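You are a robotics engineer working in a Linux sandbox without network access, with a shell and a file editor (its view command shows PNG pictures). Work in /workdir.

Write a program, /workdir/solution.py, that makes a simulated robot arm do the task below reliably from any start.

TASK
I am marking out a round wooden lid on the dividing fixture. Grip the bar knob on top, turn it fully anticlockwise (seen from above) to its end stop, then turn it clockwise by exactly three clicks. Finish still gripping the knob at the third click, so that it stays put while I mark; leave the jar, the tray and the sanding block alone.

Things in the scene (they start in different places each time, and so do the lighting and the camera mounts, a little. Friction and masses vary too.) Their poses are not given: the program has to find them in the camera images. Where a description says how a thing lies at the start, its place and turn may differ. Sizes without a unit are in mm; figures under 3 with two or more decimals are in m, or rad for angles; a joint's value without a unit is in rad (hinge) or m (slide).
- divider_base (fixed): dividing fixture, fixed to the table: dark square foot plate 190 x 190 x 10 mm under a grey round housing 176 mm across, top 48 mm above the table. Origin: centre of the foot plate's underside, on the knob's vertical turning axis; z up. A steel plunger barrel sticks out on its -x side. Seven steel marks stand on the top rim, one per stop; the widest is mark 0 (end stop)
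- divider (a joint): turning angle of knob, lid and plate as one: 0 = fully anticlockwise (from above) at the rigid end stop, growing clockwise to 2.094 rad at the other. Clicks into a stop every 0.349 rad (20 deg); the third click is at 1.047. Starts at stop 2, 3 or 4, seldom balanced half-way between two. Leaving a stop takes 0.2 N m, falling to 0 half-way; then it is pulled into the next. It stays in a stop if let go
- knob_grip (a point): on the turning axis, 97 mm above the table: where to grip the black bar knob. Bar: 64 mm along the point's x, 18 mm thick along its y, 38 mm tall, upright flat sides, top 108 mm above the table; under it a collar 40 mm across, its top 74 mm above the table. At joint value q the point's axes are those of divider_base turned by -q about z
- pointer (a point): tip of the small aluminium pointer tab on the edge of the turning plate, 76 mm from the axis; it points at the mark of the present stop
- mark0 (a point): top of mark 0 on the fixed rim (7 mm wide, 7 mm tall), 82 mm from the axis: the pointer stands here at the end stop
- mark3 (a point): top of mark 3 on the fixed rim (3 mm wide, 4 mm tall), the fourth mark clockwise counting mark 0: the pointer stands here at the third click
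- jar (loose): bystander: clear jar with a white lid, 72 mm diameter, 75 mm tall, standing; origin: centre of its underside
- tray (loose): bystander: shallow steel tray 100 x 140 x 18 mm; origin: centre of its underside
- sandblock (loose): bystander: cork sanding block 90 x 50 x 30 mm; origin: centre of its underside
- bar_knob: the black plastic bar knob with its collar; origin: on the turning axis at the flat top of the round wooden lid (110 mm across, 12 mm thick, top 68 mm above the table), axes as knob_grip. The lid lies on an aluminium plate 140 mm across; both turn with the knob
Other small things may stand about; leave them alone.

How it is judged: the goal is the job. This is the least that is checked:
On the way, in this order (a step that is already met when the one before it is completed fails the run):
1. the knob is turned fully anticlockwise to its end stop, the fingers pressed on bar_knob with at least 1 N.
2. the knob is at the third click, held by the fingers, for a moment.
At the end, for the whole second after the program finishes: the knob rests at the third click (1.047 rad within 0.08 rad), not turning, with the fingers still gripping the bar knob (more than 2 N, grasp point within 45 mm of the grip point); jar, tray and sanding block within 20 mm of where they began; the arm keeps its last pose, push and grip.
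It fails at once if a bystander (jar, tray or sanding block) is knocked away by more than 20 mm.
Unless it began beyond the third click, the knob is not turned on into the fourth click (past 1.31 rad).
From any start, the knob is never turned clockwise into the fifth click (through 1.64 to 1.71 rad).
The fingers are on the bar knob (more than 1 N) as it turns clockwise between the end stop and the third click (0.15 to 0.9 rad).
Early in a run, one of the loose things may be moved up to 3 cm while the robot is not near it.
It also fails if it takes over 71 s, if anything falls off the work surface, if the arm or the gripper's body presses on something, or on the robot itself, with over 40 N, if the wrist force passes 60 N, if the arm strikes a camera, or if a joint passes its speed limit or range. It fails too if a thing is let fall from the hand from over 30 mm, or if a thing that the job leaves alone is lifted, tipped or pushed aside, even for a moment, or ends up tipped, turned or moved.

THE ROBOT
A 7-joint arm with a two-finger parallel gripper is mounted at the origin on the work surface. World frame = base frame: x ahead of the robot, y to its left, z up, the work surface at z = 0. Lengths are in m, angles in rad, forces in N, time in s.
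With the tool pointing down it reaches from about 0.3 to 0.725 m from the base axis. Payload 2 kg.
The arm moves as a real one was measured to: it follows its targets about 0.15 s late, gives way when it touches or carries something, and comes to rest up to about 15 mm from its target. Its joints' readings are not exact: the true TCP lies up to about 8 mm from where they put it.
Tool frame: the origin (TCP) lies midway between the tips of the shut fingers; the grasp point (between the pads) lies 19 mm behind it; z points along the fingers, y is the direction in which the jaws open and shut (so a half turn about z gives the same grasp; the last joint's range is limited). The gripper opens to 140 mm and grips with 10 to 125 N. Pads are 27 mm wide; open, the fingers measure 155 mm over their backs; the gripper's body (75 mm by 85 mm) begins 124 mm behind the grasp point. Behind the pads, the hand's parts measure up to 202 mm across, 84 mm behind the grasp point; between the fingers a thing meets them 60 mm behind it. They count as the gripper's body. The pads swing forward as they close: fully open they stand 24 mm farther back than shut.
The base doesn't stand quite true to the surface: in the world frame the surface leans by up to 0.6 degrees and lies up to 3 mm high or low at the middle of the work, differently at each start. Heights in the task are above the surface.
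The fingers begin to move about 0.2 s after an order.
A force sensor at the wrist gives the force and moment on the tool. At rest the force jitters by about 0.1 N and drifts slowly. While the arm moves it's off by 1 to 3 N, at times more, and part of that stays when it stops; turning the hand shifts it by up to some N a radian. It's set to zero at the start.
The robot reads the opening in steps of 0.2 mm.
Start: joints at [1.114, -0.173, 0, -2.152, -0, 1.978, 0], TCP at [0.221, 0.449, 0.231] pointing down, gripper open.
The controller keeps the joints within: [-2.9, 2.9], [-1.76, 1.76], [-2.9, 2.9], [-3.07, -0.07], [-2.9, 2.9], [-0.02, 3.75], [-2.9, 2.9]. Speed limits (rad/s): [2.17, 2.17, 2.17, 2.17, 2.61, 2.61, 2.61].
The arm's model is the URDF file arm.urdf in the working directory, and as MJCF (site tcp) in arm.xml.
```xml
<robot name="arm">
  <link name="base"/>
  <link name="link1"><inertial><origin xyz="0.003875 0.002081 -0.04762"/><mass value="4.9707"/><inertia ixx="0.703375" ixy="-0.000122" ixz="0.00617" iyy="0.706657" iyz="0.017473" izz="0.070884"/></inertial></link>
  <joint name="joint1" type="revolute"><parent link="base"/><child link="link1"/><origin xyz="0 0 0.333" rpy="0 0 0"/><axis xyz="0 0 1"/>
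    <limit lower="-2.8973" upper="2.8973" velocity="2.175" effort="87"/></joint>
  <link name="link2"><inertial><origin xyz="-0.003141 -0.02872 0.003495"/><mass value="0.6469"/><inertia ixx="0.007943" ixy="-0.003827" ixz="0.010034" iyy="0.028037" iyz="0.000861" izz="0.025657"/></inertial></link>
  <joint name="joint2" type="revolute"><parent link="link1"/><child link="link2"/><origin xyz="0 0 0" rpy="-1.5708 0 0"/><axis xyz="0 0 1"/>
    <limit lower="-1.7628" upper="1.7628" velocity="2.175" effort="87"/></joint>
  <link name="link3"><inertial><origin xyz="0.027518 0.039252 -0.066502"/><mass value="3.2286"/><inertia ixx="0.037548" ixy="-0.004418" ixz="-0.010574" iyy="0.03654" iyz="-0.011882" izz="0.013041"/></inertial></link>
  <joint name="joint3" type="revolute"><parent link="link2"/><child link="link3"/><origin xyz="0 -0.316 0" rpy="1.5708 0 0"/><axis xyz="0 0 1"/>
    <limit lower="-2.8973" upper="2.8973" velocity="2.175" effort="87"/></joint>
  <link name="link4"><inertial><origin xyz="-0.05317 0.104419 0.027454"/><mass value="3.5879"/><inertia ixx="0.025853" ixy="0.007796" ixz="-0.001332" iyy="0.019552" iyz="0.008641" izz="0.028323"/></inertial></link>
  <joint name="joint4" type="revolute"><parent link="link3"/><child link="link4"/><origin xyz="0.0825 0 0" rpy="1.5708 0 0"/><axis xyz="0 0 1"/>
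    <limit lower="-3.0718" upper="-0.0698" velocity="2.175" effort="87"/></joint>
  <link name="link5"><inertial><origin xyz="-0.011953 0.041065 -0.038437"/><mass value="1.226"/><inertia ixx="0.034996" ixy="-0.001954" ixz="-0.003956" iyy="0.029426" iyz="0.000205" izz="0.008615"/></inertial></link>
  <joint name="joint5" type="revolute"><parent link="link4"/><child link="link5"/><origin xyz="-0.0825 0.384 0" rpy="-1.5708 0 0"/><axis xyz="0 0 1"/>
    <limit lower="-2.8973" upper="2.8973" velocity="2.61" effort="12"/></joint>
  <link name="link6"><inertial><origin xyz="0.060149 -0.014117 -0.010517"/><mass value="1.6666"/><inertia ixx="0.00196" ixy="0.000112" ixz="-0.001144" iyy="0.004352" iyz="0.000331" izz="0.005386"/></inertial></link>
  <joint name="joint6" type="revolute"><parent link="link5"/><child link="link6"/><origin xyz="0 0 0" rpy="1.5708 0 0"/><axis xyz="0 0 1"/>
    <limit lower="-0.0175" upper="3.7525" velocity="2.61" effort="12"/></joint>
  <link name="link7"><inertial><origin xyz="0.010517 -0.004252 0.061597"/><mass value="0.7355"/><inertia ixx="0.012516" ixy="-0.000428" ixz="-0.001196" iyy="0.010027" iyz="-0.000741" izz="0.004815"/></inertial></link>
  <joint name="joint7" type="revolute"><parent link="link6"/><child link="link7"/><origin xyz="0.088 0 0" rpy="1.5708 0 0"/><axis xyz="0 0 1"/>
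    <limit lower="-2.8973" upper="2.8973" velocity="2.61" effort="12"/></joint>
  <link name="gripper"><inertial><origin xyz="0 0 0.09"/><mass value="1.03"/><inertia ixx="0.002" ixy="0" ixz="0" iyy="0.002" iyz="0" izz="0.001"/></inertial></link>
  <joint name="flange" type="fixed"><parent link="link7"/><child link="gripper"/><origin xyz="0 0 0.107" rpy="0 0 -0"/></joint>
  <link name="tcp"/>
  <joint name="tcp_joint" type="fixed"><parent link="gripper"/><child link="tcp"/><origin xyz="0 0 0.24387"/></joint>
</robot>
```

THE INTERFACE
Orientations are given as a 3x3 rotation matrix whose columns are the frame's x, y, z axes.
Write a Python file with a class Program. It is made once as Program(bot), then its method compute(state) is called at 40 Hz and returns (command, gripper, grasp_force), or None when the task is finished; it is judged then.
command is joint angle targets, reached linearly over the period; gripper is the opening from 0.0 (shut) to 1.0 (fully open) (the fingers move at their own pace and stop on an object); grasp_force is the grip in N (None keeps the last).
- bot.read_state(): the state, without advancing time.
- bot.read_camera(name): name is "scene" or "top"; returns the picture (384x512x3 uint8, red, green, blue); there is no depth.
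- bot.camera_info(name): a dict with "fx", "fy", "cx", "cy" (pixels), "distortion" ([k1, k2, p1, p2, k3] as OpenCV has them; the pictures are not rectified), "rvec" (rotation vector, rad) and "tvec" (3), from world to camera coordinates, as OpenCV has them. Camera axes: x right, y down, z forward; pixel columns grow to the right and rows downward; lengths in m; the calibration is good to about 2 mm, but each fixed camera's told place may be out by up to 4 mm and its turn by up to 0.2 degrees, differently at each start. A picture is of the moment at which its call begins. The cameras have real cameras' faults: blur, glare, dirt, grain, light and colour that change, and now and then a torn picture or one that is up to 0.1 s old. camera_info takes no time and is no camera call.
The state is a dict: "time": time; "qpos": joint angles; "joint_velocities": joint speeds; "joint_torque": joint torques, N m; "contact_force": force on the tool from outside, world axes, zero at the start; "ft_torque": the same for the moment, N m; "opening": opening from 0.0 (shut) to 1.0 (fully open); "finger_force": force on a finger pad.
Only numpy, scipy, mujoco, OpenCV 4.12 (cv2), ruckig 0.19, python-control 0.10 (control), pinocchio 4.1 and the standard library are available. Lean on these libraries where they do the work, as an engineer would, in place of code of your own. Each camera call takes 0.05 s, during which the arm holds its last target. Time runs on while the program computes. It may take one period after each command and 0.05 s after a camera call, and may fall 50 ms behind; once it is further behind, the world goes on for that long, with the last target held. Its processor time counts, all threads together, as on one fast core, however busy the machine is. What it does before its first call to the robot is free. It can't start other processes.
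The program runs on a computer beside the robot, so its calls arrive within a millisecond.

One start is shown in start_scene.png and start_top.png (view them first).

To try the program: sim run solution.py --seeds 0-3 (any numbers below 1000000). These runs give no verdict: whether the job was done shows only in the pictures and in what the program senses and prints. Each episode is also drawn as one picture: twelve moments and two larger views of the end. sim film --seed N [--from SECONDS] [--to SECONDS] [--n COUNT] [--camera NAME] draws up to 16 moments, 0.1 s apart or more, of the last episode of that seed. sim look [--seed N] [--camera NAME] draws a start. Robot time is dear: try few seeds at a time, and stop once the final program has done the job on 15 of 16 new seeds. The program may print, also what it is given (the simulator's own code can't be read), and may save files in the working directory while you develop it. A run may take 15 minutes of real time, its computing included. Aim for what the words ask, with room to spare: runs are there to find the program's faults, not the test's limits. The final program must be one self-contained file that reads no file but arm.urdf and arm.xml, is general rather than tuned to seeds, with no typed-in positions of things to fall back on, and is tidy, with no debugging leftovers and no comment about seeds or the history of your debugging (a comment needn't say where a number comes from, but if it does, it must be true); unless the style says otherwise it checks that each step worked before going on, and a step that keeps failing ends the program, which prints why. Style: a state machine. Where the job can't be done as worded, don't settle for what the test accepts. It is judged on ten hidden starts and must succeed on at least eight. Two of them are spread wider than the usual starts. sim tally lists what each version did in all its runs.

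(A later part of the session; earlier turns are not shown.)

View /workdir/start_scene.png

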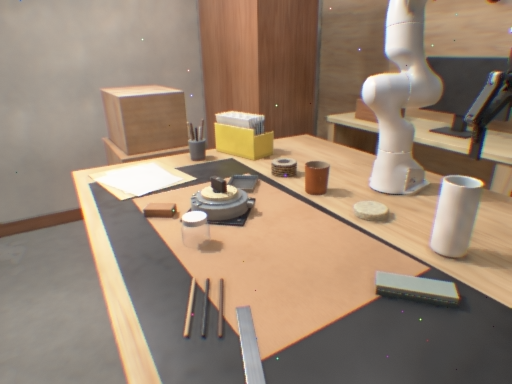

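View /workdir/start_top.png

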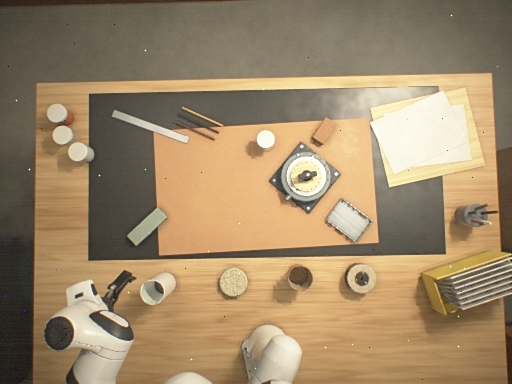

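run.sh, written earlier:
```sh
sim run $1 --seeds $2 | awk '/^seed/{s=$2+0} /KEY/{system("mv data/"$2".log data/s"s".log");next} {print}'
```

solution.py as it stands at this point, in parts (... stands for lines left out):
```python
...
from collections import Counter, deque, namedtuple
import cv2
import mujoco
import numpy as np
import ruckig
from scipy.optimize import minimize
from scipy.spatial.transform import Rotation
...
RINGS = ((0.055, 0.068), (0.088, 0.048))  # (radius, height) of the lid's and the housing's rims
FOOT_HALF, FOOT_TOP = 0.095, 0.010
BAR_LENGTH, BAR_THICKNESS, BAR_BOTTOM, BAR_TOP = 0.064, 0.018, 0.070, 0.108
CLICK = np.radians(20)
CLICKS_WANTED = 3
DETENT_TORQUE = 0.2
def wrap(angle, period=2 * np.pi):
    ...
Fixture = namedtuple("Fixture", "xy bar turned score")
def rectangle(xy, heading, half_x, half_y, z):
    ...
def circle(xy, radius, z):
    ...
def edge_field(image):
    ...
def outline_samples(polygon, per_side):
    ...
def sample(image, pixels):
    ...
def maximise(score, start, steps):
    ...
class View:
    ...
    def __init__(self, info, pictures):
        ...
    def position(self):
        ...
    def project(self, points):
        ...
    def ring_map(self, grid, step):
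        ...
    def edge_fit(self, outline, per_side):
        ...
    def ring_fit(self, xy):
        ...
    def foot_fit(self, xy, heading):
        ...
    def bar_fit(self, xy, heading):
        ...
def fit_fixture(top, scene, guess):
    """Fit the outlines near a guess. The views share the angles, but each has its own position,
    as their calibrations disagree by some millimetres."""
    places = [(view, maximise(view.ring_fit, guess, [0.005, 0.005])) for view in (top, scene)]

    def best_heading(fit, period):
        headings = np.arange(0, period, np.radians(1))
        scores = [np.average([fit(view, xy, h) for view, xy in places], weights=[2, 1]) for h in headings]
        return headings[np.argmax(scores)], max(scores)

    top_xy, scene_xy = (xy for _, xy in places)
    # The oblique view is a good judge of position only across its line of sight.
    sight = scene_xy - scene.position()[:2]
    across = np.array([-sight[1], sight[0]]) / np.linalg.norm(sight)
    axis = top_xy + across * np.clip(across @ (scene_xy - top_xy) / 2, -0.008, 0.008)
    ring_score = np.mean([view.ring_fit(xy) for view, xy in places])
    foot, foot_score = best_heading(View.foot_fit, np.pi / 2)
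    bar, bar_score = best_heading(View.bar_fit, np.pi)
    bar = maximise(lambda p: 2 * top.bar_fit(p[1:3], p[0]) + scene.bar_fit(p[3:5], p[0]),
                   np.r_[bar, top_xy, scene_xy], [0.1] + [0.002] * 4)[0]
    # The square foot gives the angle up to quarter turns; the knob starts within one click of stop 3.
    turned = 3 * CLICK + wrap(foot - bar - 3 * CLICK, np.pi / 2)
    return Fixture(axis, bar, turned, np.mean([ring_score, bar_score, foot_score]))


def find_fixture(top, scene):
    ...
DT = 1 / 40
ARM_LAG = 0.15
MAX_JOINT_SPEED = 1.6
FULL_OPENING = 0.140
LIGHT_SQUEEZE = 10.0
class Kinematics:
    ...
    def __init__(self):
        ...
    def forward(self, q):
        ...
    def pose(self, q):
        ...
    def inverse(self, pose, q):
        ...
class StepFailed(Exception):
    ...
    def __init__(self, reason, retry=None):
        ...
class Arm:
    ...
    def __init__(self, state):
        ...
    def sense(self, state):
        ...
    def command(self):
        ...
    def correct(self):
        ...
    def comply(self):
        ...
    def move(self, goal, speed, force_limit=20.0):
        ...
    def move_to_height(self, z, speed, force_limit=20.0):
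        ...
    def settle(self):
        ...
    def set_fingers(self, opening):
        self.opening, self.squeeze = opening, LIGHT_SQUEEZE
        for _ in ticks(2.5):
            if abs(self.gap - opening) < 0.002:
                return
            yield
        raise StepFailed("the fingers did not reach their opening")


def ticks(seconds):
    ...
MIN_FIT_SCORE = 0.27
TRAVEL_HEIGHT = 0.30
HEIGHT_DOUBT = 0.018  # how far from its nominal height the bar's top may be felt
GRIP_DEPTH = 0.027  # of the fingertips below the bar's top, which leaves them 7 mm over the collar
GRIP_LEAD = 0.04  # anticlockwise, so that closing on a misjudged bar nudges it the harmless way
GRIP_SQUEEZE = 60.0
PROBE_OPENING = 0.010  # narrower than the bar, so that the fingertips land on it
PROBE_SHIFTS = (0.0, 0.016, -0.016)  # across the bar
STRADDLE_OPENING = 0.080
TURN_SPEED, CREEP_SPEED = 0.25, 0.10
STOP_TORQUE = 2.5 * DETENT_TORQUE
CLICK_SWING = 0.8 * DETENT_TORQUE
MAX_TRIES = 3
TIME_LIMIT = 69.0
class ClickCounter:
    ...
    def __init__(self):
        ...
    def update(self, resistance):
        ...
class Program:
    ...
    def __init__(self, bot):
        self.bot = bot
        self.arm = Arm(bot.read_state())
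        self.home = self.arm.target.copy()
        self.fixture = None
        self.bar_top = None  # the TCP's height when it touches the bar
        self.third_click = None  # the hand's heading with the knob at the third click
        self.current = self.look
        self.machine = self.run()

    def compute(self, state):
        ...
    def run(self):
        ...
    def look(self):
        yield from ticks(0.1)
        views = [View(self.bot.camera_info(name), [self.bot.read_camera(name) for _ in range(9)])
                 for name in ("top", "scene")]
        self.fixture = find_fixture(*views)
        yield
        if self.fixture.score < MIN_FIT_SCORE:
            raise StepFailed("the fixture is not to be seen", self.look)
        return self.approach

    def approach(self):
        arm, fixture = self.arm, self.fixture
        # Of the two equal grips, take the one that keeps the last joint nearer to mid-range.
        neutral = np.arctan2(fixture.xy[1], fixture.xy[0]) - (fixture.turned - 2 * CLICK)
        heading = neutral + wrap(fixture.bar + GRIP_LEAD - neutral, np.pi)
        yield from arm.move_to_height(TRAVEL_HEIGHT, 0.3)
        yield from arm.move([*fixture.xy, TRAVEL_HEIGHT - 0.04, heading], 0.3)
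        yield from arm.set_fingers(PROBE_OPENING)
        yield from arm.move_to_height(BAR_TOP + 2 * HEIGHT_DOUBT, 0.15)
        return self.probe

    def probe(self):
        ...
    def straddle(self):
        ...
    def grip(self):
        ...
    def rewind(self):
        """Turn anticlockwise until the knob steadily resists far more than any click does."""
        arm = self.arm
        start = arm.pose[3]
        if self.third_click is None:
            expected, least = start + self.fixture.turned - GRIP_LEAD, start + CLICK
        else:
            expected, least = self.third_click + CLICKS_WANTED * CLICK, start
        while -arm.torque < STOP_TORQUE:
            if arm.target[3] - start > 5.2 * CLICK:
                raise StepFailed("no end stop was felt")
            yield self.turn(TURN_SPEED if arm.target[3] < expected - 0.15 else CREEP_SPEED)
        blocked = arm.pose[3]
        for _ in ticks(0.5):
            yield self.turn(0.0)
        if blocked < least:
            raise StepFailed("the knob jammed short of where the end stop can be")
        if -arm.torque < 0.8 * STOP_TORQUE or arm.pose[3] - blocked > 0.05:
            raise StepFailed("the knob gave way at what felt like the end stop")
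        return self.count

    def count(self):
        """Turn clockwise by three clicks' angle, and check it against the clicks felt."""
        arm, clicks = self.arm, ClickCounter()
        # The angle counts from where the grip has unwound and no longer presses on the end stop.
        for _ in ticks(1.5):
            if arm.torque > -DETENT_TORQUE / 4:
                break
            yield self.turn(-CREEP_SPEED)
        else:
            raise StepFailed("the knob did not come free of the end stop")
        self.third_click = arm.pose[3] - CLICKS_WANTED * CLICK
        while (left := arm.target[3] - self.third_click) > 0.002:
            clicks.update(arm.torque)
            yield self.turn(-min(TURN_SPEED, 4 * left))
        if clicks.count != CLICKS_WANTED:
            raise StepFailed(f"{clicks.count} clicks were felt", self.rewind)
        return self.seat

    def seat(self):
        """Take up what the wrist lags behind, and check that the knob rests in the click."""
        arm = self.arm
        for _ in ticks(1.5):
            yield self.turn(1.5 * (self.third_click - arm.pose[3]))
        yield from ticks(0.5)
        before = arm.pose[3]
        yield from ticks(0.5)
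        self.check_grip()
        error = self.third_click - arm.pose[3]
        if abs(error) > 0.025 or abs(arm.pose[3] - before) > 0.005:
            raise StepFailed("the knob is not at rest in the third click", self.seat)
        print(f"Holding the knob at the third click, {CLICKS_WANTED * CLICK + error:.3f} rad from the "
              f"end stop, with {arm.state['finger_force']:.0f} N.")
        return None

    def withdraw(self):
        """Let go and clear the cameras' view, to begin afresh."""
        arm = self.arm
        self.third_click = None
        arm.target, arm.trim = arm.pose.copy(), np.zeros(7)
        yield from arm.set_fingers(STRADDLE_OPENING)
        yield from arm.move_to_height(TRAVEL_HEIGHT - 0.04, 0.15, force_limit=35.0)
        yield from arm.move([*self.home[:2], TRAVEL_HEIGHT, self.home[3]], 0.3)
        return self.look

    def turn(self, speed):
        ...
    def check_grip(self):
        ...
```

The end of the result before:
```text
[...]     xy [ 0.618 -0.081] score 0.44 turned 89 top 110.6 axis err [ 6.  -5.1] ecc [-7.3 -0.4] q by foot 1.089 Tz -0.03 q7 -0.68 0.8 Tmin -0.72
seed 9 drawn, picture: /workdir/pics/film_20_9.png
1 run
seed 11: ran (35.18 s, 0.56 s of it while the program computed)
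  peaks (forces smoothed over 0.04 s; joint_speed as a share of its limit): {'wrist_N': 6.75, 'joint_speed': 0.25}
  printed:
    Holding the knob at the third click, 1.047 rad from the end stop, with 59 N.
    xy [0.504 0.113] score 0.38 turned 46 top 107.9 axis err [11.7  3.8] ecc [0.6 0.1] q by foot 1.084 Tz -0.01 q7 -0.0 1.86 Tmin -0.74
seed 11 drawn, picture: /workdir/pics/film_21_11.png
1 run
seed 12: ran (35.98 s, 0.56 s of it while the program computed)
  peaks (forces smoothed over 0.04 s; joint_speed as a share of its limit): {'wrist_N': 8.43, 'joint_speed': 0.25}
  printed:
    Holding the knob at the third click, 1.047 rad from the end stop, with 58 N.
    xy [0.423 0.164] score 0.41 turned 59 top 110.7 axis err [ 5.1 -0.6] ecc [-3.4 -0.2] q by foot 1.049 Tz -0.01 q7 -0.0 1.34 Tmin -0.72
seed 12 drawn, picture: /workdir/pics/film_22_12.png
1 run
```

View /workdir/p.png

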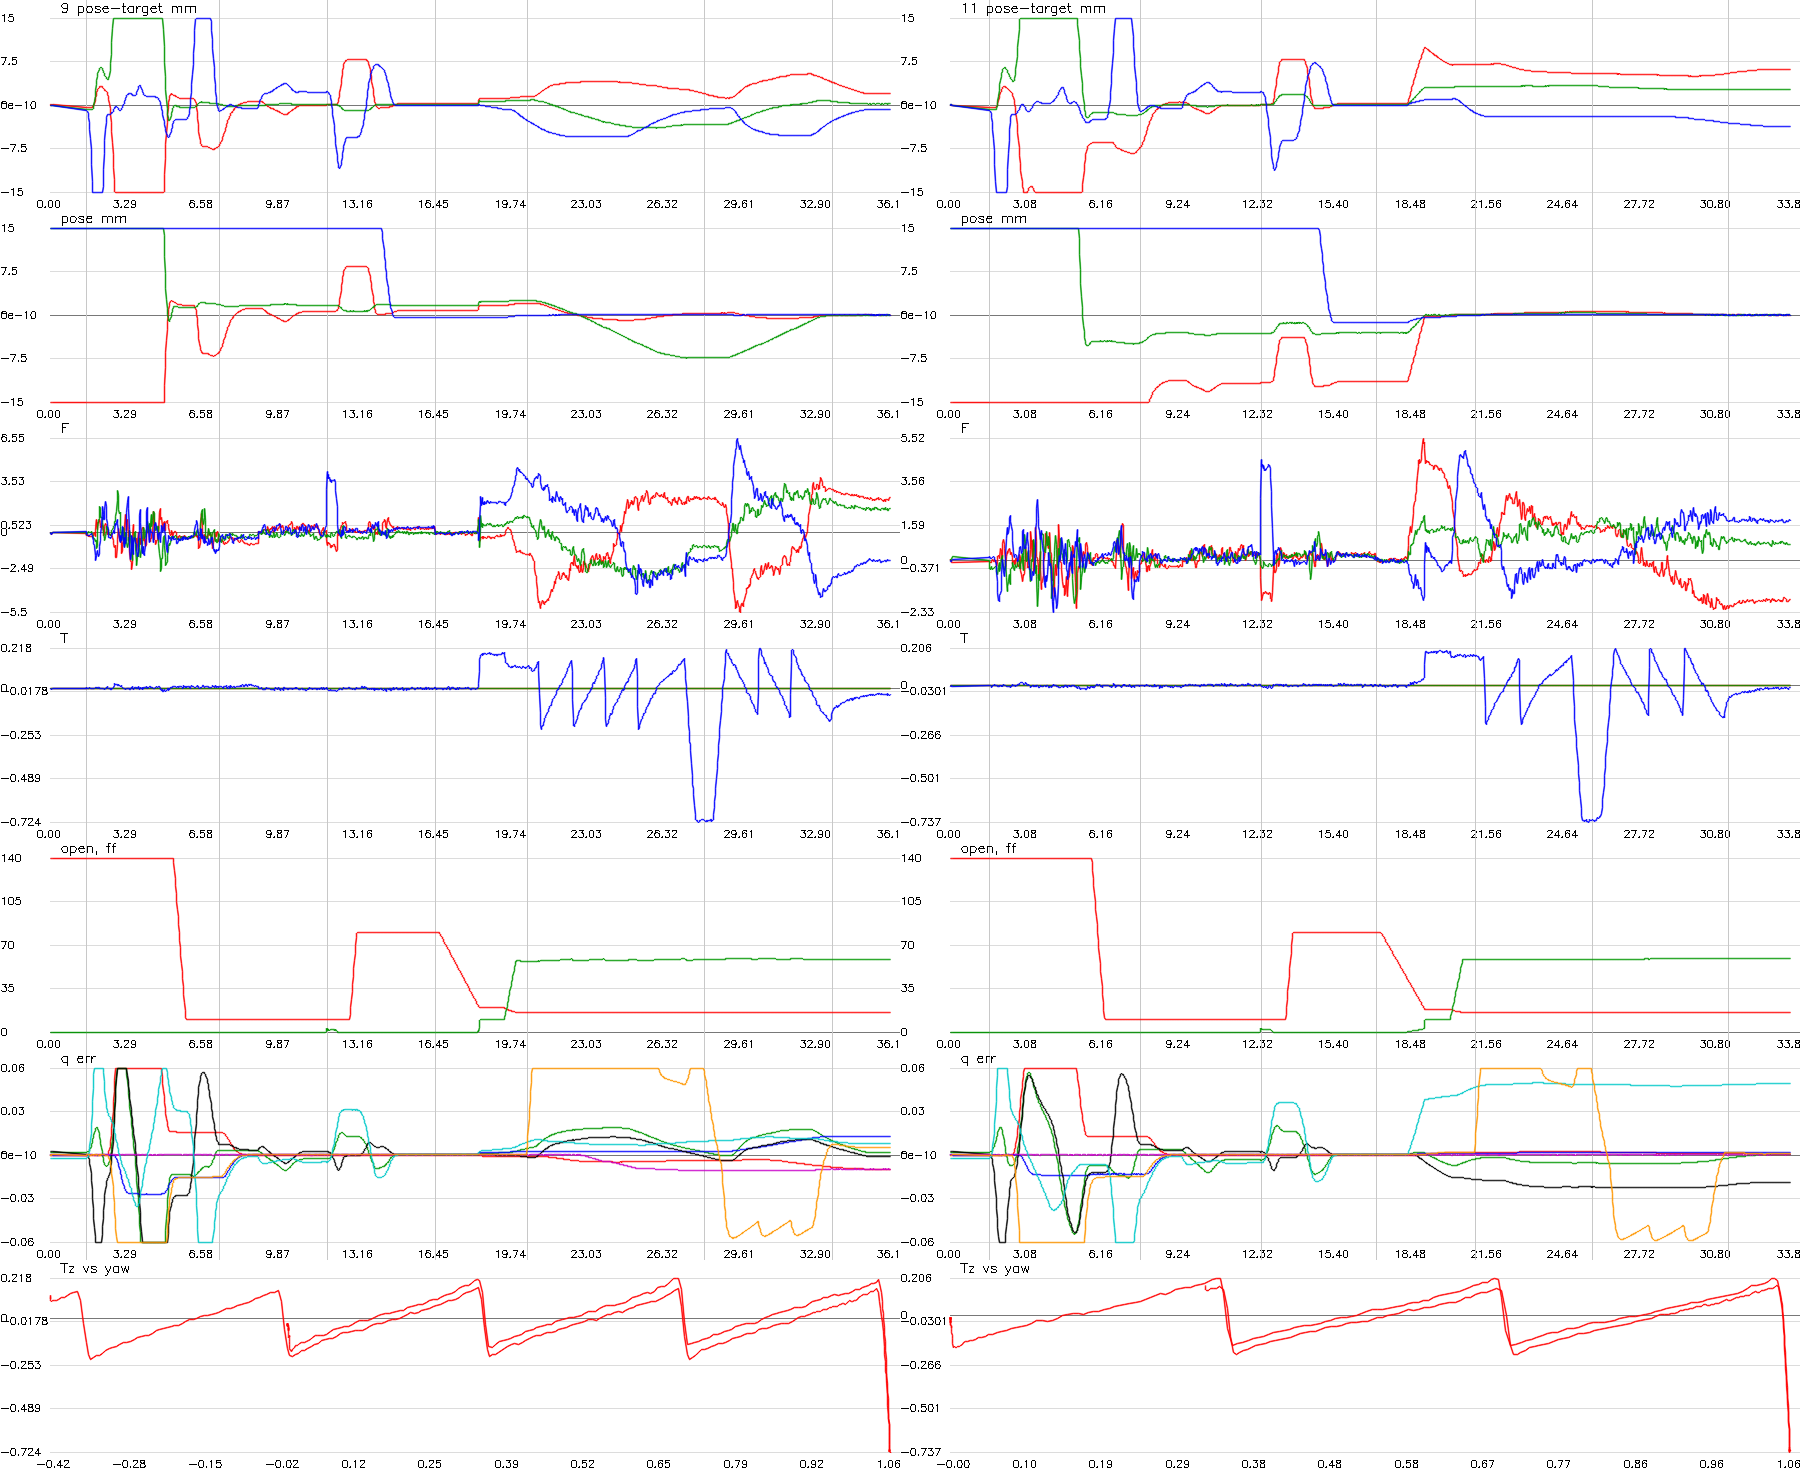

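```bash
cd /workdir; python3 - <<'E'
s=open('solution.py').read()
def rep(a,b):
    global s
    assert s.count(a)==1,a
    s=s.replace(a,b)
rep('''    return Fixture(axis, bar, turned, np.mean([ring_score, bar_score, foot_score]))
''','''    excess = np.clip(turned - 4 * CLICK, 0, CLICK / 2)  # a bar seen beyond stop 4 is misjudged
    return Fixture(axis, bar + excess, turned - excess, np.mean([ring_score, bar_score, foot_score]))
''')
rep('''        if self.third_click is None:
            expected, least = start + self.fixture.turned - GRIP_LEAD, start + CLICK
        else:
            expected, least = self.third_click + CLICKS_WANTED * CLICK, start
''','''        seen_stop = self.fixture.bar + self.fixture.turned
        expected = start + 2 * CLICK + wrap(seen_stop - start - 2 * CLICK, np.pi)
''')
rep('''        if blocked < least:
''','''        square_to_foot = abs(wrap(blocked - seen_stop, np.pi / 2)) < CLICK / 2
        if blocked - start < CLICK and not square_to_foot:
''')
rep('''        self.third_click = None
        arm.target, arm.trim''','''        arm.target, arm.trim''')
open('solution.py','w').write(s)
E
cat solution.py dbg.py > exp.py
cat exp.py - > f1.py <<'E'
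_ff=find_fixture
def find_fixture(*v):
    f=_ff(*v); return f._replace(xy=f.xy+.028*np.array([-np.sin(f.bar),np.cos(f.bar)])+.01*np.array([np.cos(f.bar),np.sin(f.bar)]))
E
cat exp.py - > f2.py <<'E'
_c=_P.count; _n=[]
def count(s):
    if not _n:
        _n.append(1); raise StepFailed('injected')
    return (yield from _c(s))
_P.count=count
E
sh run.sh f1.py 6; sh run.sh f2.py 5
```

```text
seed 6: ran (45.93 s, 0.53 s of it while the program computed)
  peaks (forces smoothed over 0.04 s; joint_speed as a share of its limit): {'wrist_N': 8.77, 'joint_speed': 0.25}
  printed:
    Holding the knob at the third click, 1.045 rad from the end stop, with 59 N.
    xy [0.52  0.008] score 0.44 turned 80 top 113.6 axis err [ 32.  -15.2] ecc [-9.4  0.1] q by foot 1.056 Tz -0.11 q7 -0.0 1.77 Tmin -0.73
seed 6 drawn, picture: /workdir/pics/film_23_6.png
1 run
seed 5: ran (70.32 s, 1.44 s of it while the program computed)
  peaks (forces smoothed over 0.04 s; joint_speed as a share of its limit): {'wrist_N': 7.32, 'joint_speed': 0.33}
  printed:
    Trying again after count: injected.
    Trying again after rewind: the knob jammed short of where the end stop can be.
    Giving up in grip: out of time.
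    xy [0.486 0.121] score 0.44 turned 81 top 111.1 axis err [-486.4 -120.5] ecc [0. 0.] q by foot 1.373 Tz 0.00 q7 -0.0 1.32 Tmin -0.82
seed 5 drawn, picture: /workdir/pics/film_24_5.png
1 run
```

```bash
cd /workdir; python3 - <<'E'
s=open('solution.py').read()
def rep(a,b):
    global s
    assert s.count(a)==1,a
    s=s.replace(a,b)
rep('''    excess = np.clip(turned - 4 * CLICK, 0, CLICK / 2)  # a bar seen beyond stop 4 is misjudged
    return Fixture(axis, bar + excess, turned - excess, np''','''    return Fixture(axis, bar, turned, np''')
rep('''        self.fixture = None
''','''        self.fixture = None
        self.untouched = True  # the knob still stands as it began
        self.seen_stop = None  # the bar's heading at the end stop, by the cameras, up to half turns
''')
rep('''self.look)
        return self.approach''','''self.look)
        if self.untouched:
            self.seen_stop = self.fixture.bar + self.fixture.turned
        return self.approach''')
rep('''        # Of the two equal grips, take the one that keeps the last joint nearer to mid-range.
        neutral = np.arctan2(fixture.xy[1], fixture.xy[0]) - (fixture.turned - 2 * CLICK)
        heading = neutral + wrap(fixture.bar + GRIP_LEAD - neutral, np.pi)
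''','''        turned = 2 * CLICK + wrap(self.seen_stop - fixture.bar - 2 * CLICK, np.pi)
        if self.untouched:
            # A bar seen beyond stop 4 is misjudged.
            turned -= GRIP_LEAD + np.clip(turned - 4 * CLICK, 0, CLICK / 2)
        # Of the two equal grips, take the one that keeps the last joint nearer to mid-range.
        neutral = np.arctan2(fixture.xy[1], fixture.xy[0]) + 2 * CLICK
        self.seen_stop = neutral + wrap(self.seen_stop - neutral, np.pi)
''')
rep("TRAVEL_HEIGHT - 0.04, heading]","TRAVEL_HEIGHT - 0.04, self.seen_stop - turned]")
rep('''        seen_stop = self.fixture.bar + self.fixture.turned
        expected = start + 2 * CLICK + wrap(seen_stop - start - 2 * CLICK, np.pi)
''','''        self.untouched = False
''')
rep("< expected - 0.15","< self.seen_stop - 0.15")
rep("blocked - seen_stop","blocked - self.seen_stop")
rep('''        for _ in ticks(1.5):
            if arm.torque''','''        for _ in ticks(2.5):
            if arm.torque''')
open('solution.py','w').write(s)
E
cat solution.py dbg.py > exp.py; (cat exp.py; tail -6 f2.py) > f3.py; sh run.sh f3.py 5; sh run.sh exp.py 9
```

```text
seed 5: ran (59.03 s, 1.11 s of it while the program computed)
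  peaks (forces smoothed over 0.04 s; joint_speed as a share of its limit): {'wrist_N': 7.24, 'joint_speed': 0.28}
  printed:
    Trying again after count: injected.
    Holding the knob at the third click, 1.047 rad from the end stop, with 59 N.
    xy [0.487 0.121] score 0.44 turned 89 top 111.1 axis err [5.9 1. ] ecc [-5.  -0.2] q by foot -0.517 Tz -0.02 q7 -0.0 1.71 Tmin -0.73
seed 5 drawn, picture: /workdir/pics/film_25_5.png
1 run
seed 9: ran (37.17 s, 0.54 s of it while the program computed)
  peaks (forces smoothed over 0.04 s; joint_speed as a share of its limit): {'wrist_N': 7.73, 'joint_speed': 0.36}
  printed:
    Holding the knob at the third click, 1.047 rad from the end stop, with 58 N.
    xy [ 0.618 -0.081] score 0.44 turned 89 top 110.6 axis err [ 5.9 -5.1] ecc [-7.3 -0.1] q by foot 1.061 Tz -0.02 q7 -0.72 0.66 Tmin -0.73
seed 9 drawn, picture: /workdir/pics/film_26_9.png
1 run
```

```bash
cd /workdir; sim run solution.py --seeds 1000-1007
```

```bash
cd /workdir; sed -n '1,40p;/^class Program/,/def probe/p' solution.py; wc solution.py
```

```text
seed 1000: ran (36.8 s, 0.5 s of it while the program computed)
  peaks (forces smoothed over 0.04 s; joint_speed as a share of its limit): {'wrist_N': 6.88, 'joint_speed': 0.24}
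  printed:
    Holding the knob at the third click, 1.046 rad from the end stop, with 59 N.
seed 1001: ran (34.7 s, 0.53 s of it while the program computed)
  peaks (forces smoothed over 0.04 s; joint_speed as a share of its limit): {'wrist_N': 8.75, 'joint_speed': 0.4}
  printed:
    Holding the knob at the third click, 1.046 rad from the end stop, with 58 N.
seed 1002: ran (36.02 s, 0.49 s of it while the program computed)
  peaks (forces smoothed over 0.04 s; joint_speed as a share of its limit): {'wrist_N': 8.65, 'joint_speed': 0.33}
  printed:
    Holding the knob at the third click, 1.047 rad from the end stop, with 59 N.
seed 1003: ran (37.76 s, 0.48 s of it while the program computed)
  peaks (forces smoothed over 0.04 s; joint_speed as a share of its limit): {'wrist_N': 7.22, 'joint_speed': 0.25}
  printed:
    Holding the knob at the third click, 1.047 rad from the end stop, with 59 N.
seed 1004: ran (37.02 s, 0.54 s of it while the program computed)
  peaks (forces smoothed over 0.04 s; joint_speed as a share of its limit): {'wrist_N': 6.85, 'joint_speed': 0.28}
  printed:
    Holding the knob at the third click, 1.047 rad from the end stop, with 59 N.
seed 1005: ran (37.74 s, 0.52 s of it while the program computed)
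  peaks (forces smoothed over 0.04 s; joint_speed as a share of its limit): {'wrist_N': 5.88, 'joint_speed': 0.26}
  printed:
    Holding the knob at the third click, 1.047 rad from the end stop, with 59 N.
seed 1006: ran (37.96 s, 0.51 s of it while the program computed)
  peaks (forces smoothed over 0.04 s; joint_speed as a share of its limit): {'wrist_N': 5.63, 'joint_speed': 0.26}
  printed:
    Holding the knob at the third click, 1.047 rad from the end stop, with 58 N.
seed 1007: ran (37.33 s, 0.51 s of it while the program computed)
  peaks (forces smoothed over 0.04 s; joint_speed as a share of its limit): {'wrist_N': 7.42, 'joint_speed': 0.26}
  printed:
    Holding the knob at the third click, 1.046 rad from the end stop, with 59 N.
seed 1000 drawn, picture: /workdir/pics/film_34_1000.png
seed 1001 drawn, picture: /workdir/pics/film_34_1001.png
seed 1002 drawn, picture: /workdir/pics/film_34_1002.png
seed 1003 drawn, picture: /workdir/pics/film_34_1003.png
seed 1004 drawn, picture: /workdir/pics/film_34_1004.png
seed 1005 drawn, picture: /workdir/pics/film_34_1005.png
seed 1006 drawn, picture: /workdir/pics/film_34_1006.png
seed 1007 drawn, picture: /workdir/pics/film_34_1007.png
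8 run
```

```text
"""Turn the dividing fixture's knob to its end stop, then three clicks clockwise, and hold it.

The cameras find the fixture and the bar's heading. The rest goes by feel: the fingertips touch
the bar to learn its height, and the wrist's torque tells the end stop and each click.

States: look -> approach -> probe -> straddle -> grip -> rewind -> count -> seat.
A failed check leads to another try, by way of `withdraw` if the grip has to be made anew.
"""
from collections import Counter, deque, namedtuple

import cv2
import mujoco
import numpy as np
import ruckig
from scipy.optimize import minimize
from scipy.spatial.transform import Rotation

cv2.setNumThreads(1)

# The fixture (m, rad, N m).
RINGS = ((0.055, 0.068), (0.088, 0.048))  # (radius, height) of the lid's and the housing's rims
FOOT_HALF, FOOT_TOP = 0.095, 0.010
BAR_LENGTH, BAR_THICKNESS, BAR_BOTTOM, BAR_TOP = 0.064, 0.018, 0.070, 0.108
CLICK = np.radians(20)
CLICKS_WANTED = 3
DETENT_TORQUE = 0.2


def wrap(angle, period=2 * np.pi):
    return (angle + period / 2) % period - period / 2


# ---------------------------------------------------------------- vision

# xy: turning axis; bar: the bar's heading; turned: its angle from the end stop; score: fit quality.
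Fixture = namedtuple("Fixture", "xy bar turned score")


def rectangle(xy, heading, half_x, half_y, z):
    c, s = np.cos(heading), np.sin(heading)
class Program:
    """The state machine. A state is a generator that yields each period and returns the next state."""

    def __init__(self, bot):
        self.bot = bot
        self.arm = Arm(bot.read_state())
        self.home = self.arm.target.copy()
        self.fixture = None
        self.untouched = True  # the knob still stands as it began
        self.seen_stop = None  # the bar's heading at the end stop, by the cameras, up to half turns
        self.bar_top = None  # the TCP's height when it touches the bar
        self.third_click = None  # the hand's heading with the knob at the third click
        self.current = self.look
        self.machine = self.run()

    def compute(self, state):
        if state["time"] > TIME_LIMIT:
            print(f"Giving up in {self.current.__name__}: out of time.")
            return None
        self.arm.sense(state)
        try:
            next(self.machine)
        except StopIteration:
            return None
        return self.arm.command()

    def run(self):
        failures = Counter()
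        while self.current:
            name = self.current.__name__
            try:
                self.current = yield from self.current()
            except StepFailed as failure:
                failures[name] += 1
                if failures[name] >= MAX_TRIES:
                    print(f"Giving up in {name}: {failure}.")
                    return
                print(f"Trying again after {name}: {failure}.")
                self.current = failure.retry or self.withdraw

    def look(self):
        yield from ticks(0.1)
        views = [View(self.bot.camera_info(name), [self.bot.read_camera(name) for _ in range(9)])
                 for name in ("top", "scene")]
        self.fixture = find_fixture(*views)
        yield
        if self.fixture.score < MIN_FIT_SCORE:
            raise StepFailed("the fixture is not to be seen", self.look)
        if self.untouched:
            self.seen_stop = self.fixture.bar + self.fixture.turned
        return self.approach

    def approach(self):
        arm, fixture = self.arm, self.fixture
        turned = 2 * CLICK + wrap(self.seen_stop - fixture.bar - 2 * CLICK, np.pi)
        if self.untouched:
            # A bar seen beyond stop 4 is misjudged.
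            turned -= GRIP_LEAD + np.clip(turned - 4 * CLICK, 0, CLICK / 2)
        # Of the two equal grips, take the one that keeps the last joint nearer to mid-range.
        neutral = np.arctan2(fixture.xy[1], fixture.xy[0]) + 2 * CLICK
        self.seen_stop = neutral + wrap(self.seen_stop - neutral, np.pi)
        yield from arm.move_to_height(TRAVEL_HEIGHT, 0.3)
        yield from arm.move([*fixture.xy, TRAVEL_HEIGHT - 0.04, self.seen_stop - turned], 0.3)
        yield from arm.set_fingers(PROBE_OPENING)
        yield from arm.move_to_height(BAR_TOP + 2 * HEIGHT_DOUBT, 0.15)
        return self.probe

    def probe(self):
  518  2620 22810 solution.py
```

```bash
cd /workdir; sim run solution.py --seeds 1008-1015 | grep -v drawn; python3 - <<'E'
import cv2,glob,numpy as np
o=[]
for s in range(1000,1016):
    im=cv2.imread(glob.glob(f'pics/film_*_{s}.png')[0])
    a=cv2.resize(im[:225,:300],(600,450),interpolation=cv2.INTER_CUBIC);b=im[675:,600:]
    o.append(np.vstack([a[150:370,120:],b[150:370,120:],np.zeros((6,480,3),'u1')]))
cv2.imwrite('c.png',np.vstack([np.hstack(o[i*4:i*4+4]) for i in range(4)]))
E
sim tally
```

View /workdir/c.png

```text
seed 1008: ran (36.64 s, 0.59 s of it while the program computed)
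  peaks (forces smoothed over 0.04 s; joint_speed as a share of its limit): {'wrist_N': 7.68, 'joint_speed': 0.27}
  printed:
    Holding the knob at the third click, 1.046 rad from the end stop, with 58 N.
seed 1009: ran (38.52 s, 0.54 s of it while the program computed)
  peaks (forces smoothed over 0.04 s; joint_speed as a share of its limit): {'wrist_N': 7.32, 'joint_speed': 0.27}
  printed:
    Holding the knob at the third click, 1.047 rad from the end stop, with 59 N.
seed 1010: ran (37.54 s, 0.57 s of it while the program computed)
  peaks (forces smoothed over 0.04 s; joint_speed as a share of its limit): {'wrist_N': 8.63, 'joint_speed': 0.27}
  printed:
    Holding the knob at the third click, 1.047 rad from the end stop, with 59 N.
seed 1011: ran (34.93 s, 0.55 s of it while the program computed)
  peaks (forces smoothed over 0.04 s; joint_speed as a share of its limit): {'wrist_N': 5.98, 'joint_speed': 0.29}
  printed:
    Holding the knob at the third click, 1.047 rad from the end stop, with 59 N.
seed 1012: ran (35.29 s, 0.54 s of it while the program computed)
  peaks (forces smoothed over 0.04 s; joint_speed as a share of its limit): {'wrist_N': 6.16, 'joint_speed': 0.34}
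  printed:
    Holding the knob at the third click, 1.046 rad from the end stop, with 59 N.
seed 1013: ran (37.84 s, 0.62 s of it while the program computed)
  peaks (forces smoothed over 0.04 s; joint_speed as a share of its limit): {'wrist_N': 6.56, 'joint_speed': 0.29}
  printed:
    Holding the knob at the third click, 1.047 rad from the end stop, with 58 N.
seed 1014: ran (35.5 s, 0.47 s of it while the program computed)
  peaks (forces smoothed over 0.04 s; joint_speed as a share of its limit): {'wrist_N': 6.83, 'joint_speed': 0.28}
  printed:
    Holding the knob at the third click, 1.046 rad from the end stop, with 59 N.
seed 1015: ran (34.88 s, 0.53 s of it while the program computed)
  peaks (forces smoothed over 0.04 s; joint_speed as a share of its limit): {'wrist_N': 9.04, 'joint_speed': 0.23}
  printed:
    Holding the knob at the third click, 1.047 rad from the end stop, with 59 N.
8 run
version 1, grab.py: 4 runs, on seeds 0-3; peak wrist force 0 N, highest fall 0 mm, largest shift of a thing to be left alone 0 mm
version 2, grab.py: 12 runs, on seeds 4-15; peak wrist force 0 N, highest fall 0 mm, largest shift of a thing to be left alone 0 mm
version 3, exp.py: 2 runs, on seeds 0-1; peak wrist force 11 N, highest fall 0 mm, largest shift of a thing to be left alone 0 mm
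version 4, exp.py: 4 runs, on seeds 3,9,11-12; peak wrist force 8 N, highest fall 0 mm, largest shift of a thing to be left alone 0 mm
version 5, f1.py: 1 runs, on seeds 6; peak wrist force 9 N, highest fall 0 mm, largest shift of a thing to be left alone 0 mm
version 6, f2.py: 1 runs, on seeds 5; peak wrist force 7 N, highest fall 0 mm, largest shift of a thing to be left alone 0 mm
version 7, f3.py: 1 runs, on seeds 5; peak wrist force 7 N, highest fall 0 mm, largest shift of a thing to be left alone 0 mm
version 8, exp.py: 1 runs, on seeds 9; peak wrist force 8 N, highest fall 0 mm, largest shift of a thing to be left alone 0 mm
version 9, solution.py as it stands: 16 runs, on seeds 1000-1015; peak wrist force 9 N, highest fall 0 mm, largest shift of a thing to be left alone 0 mm
```

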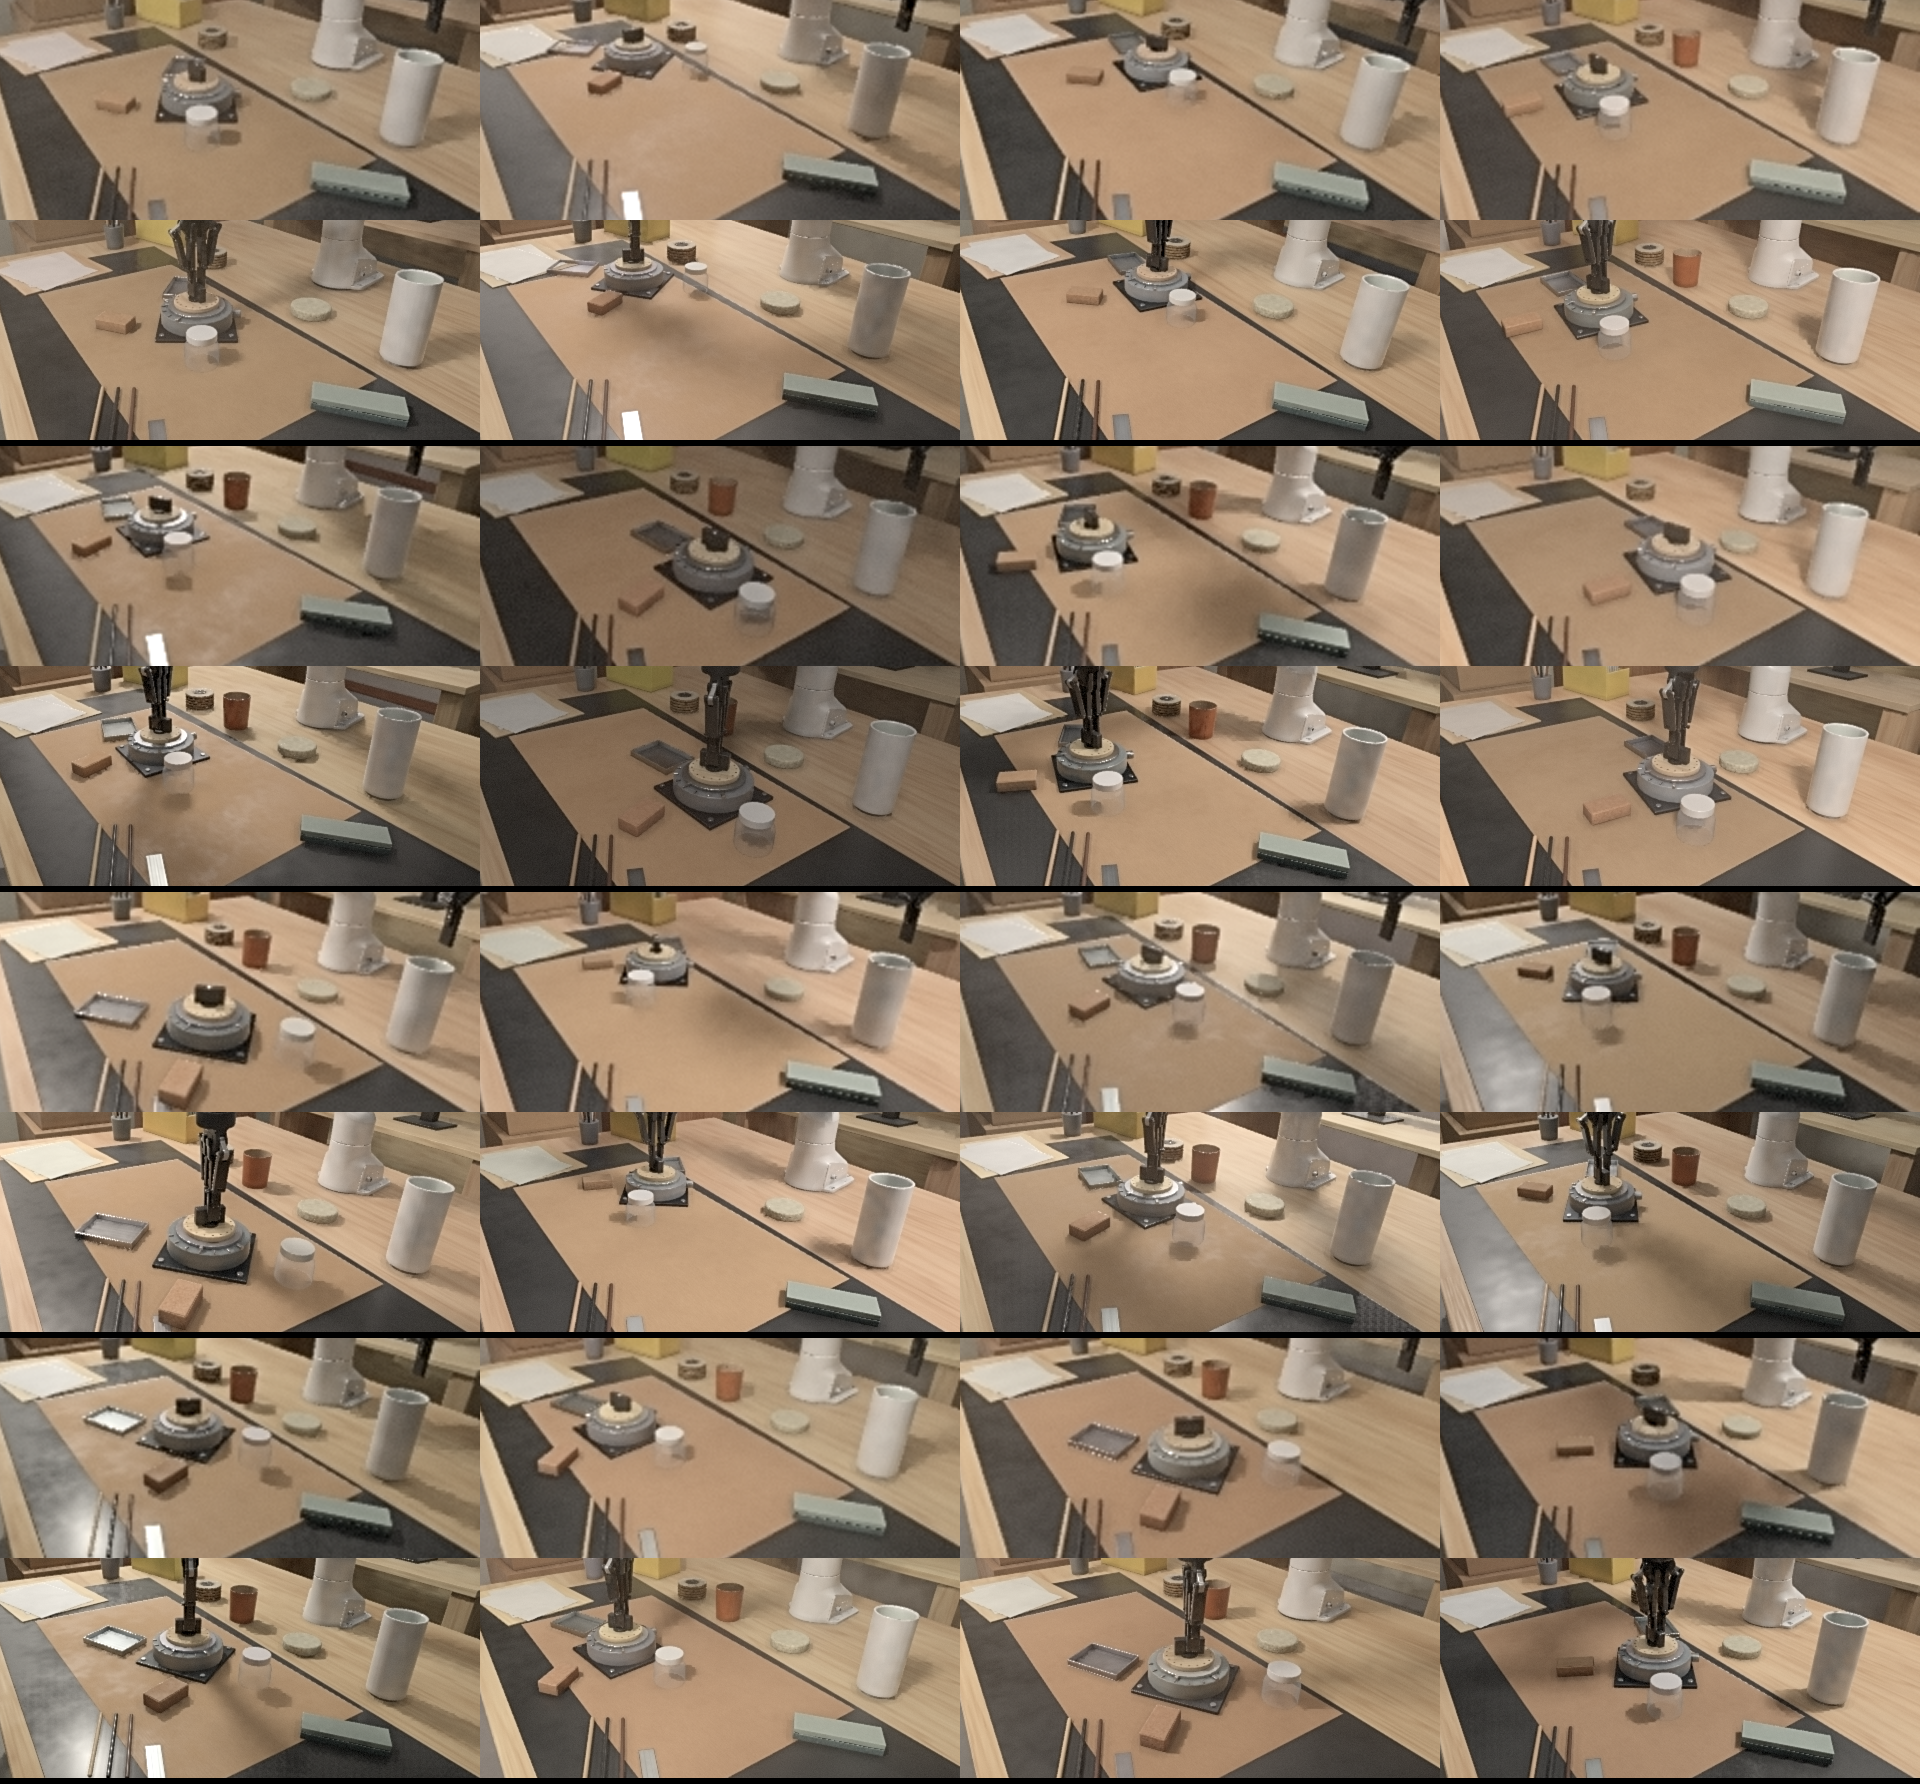

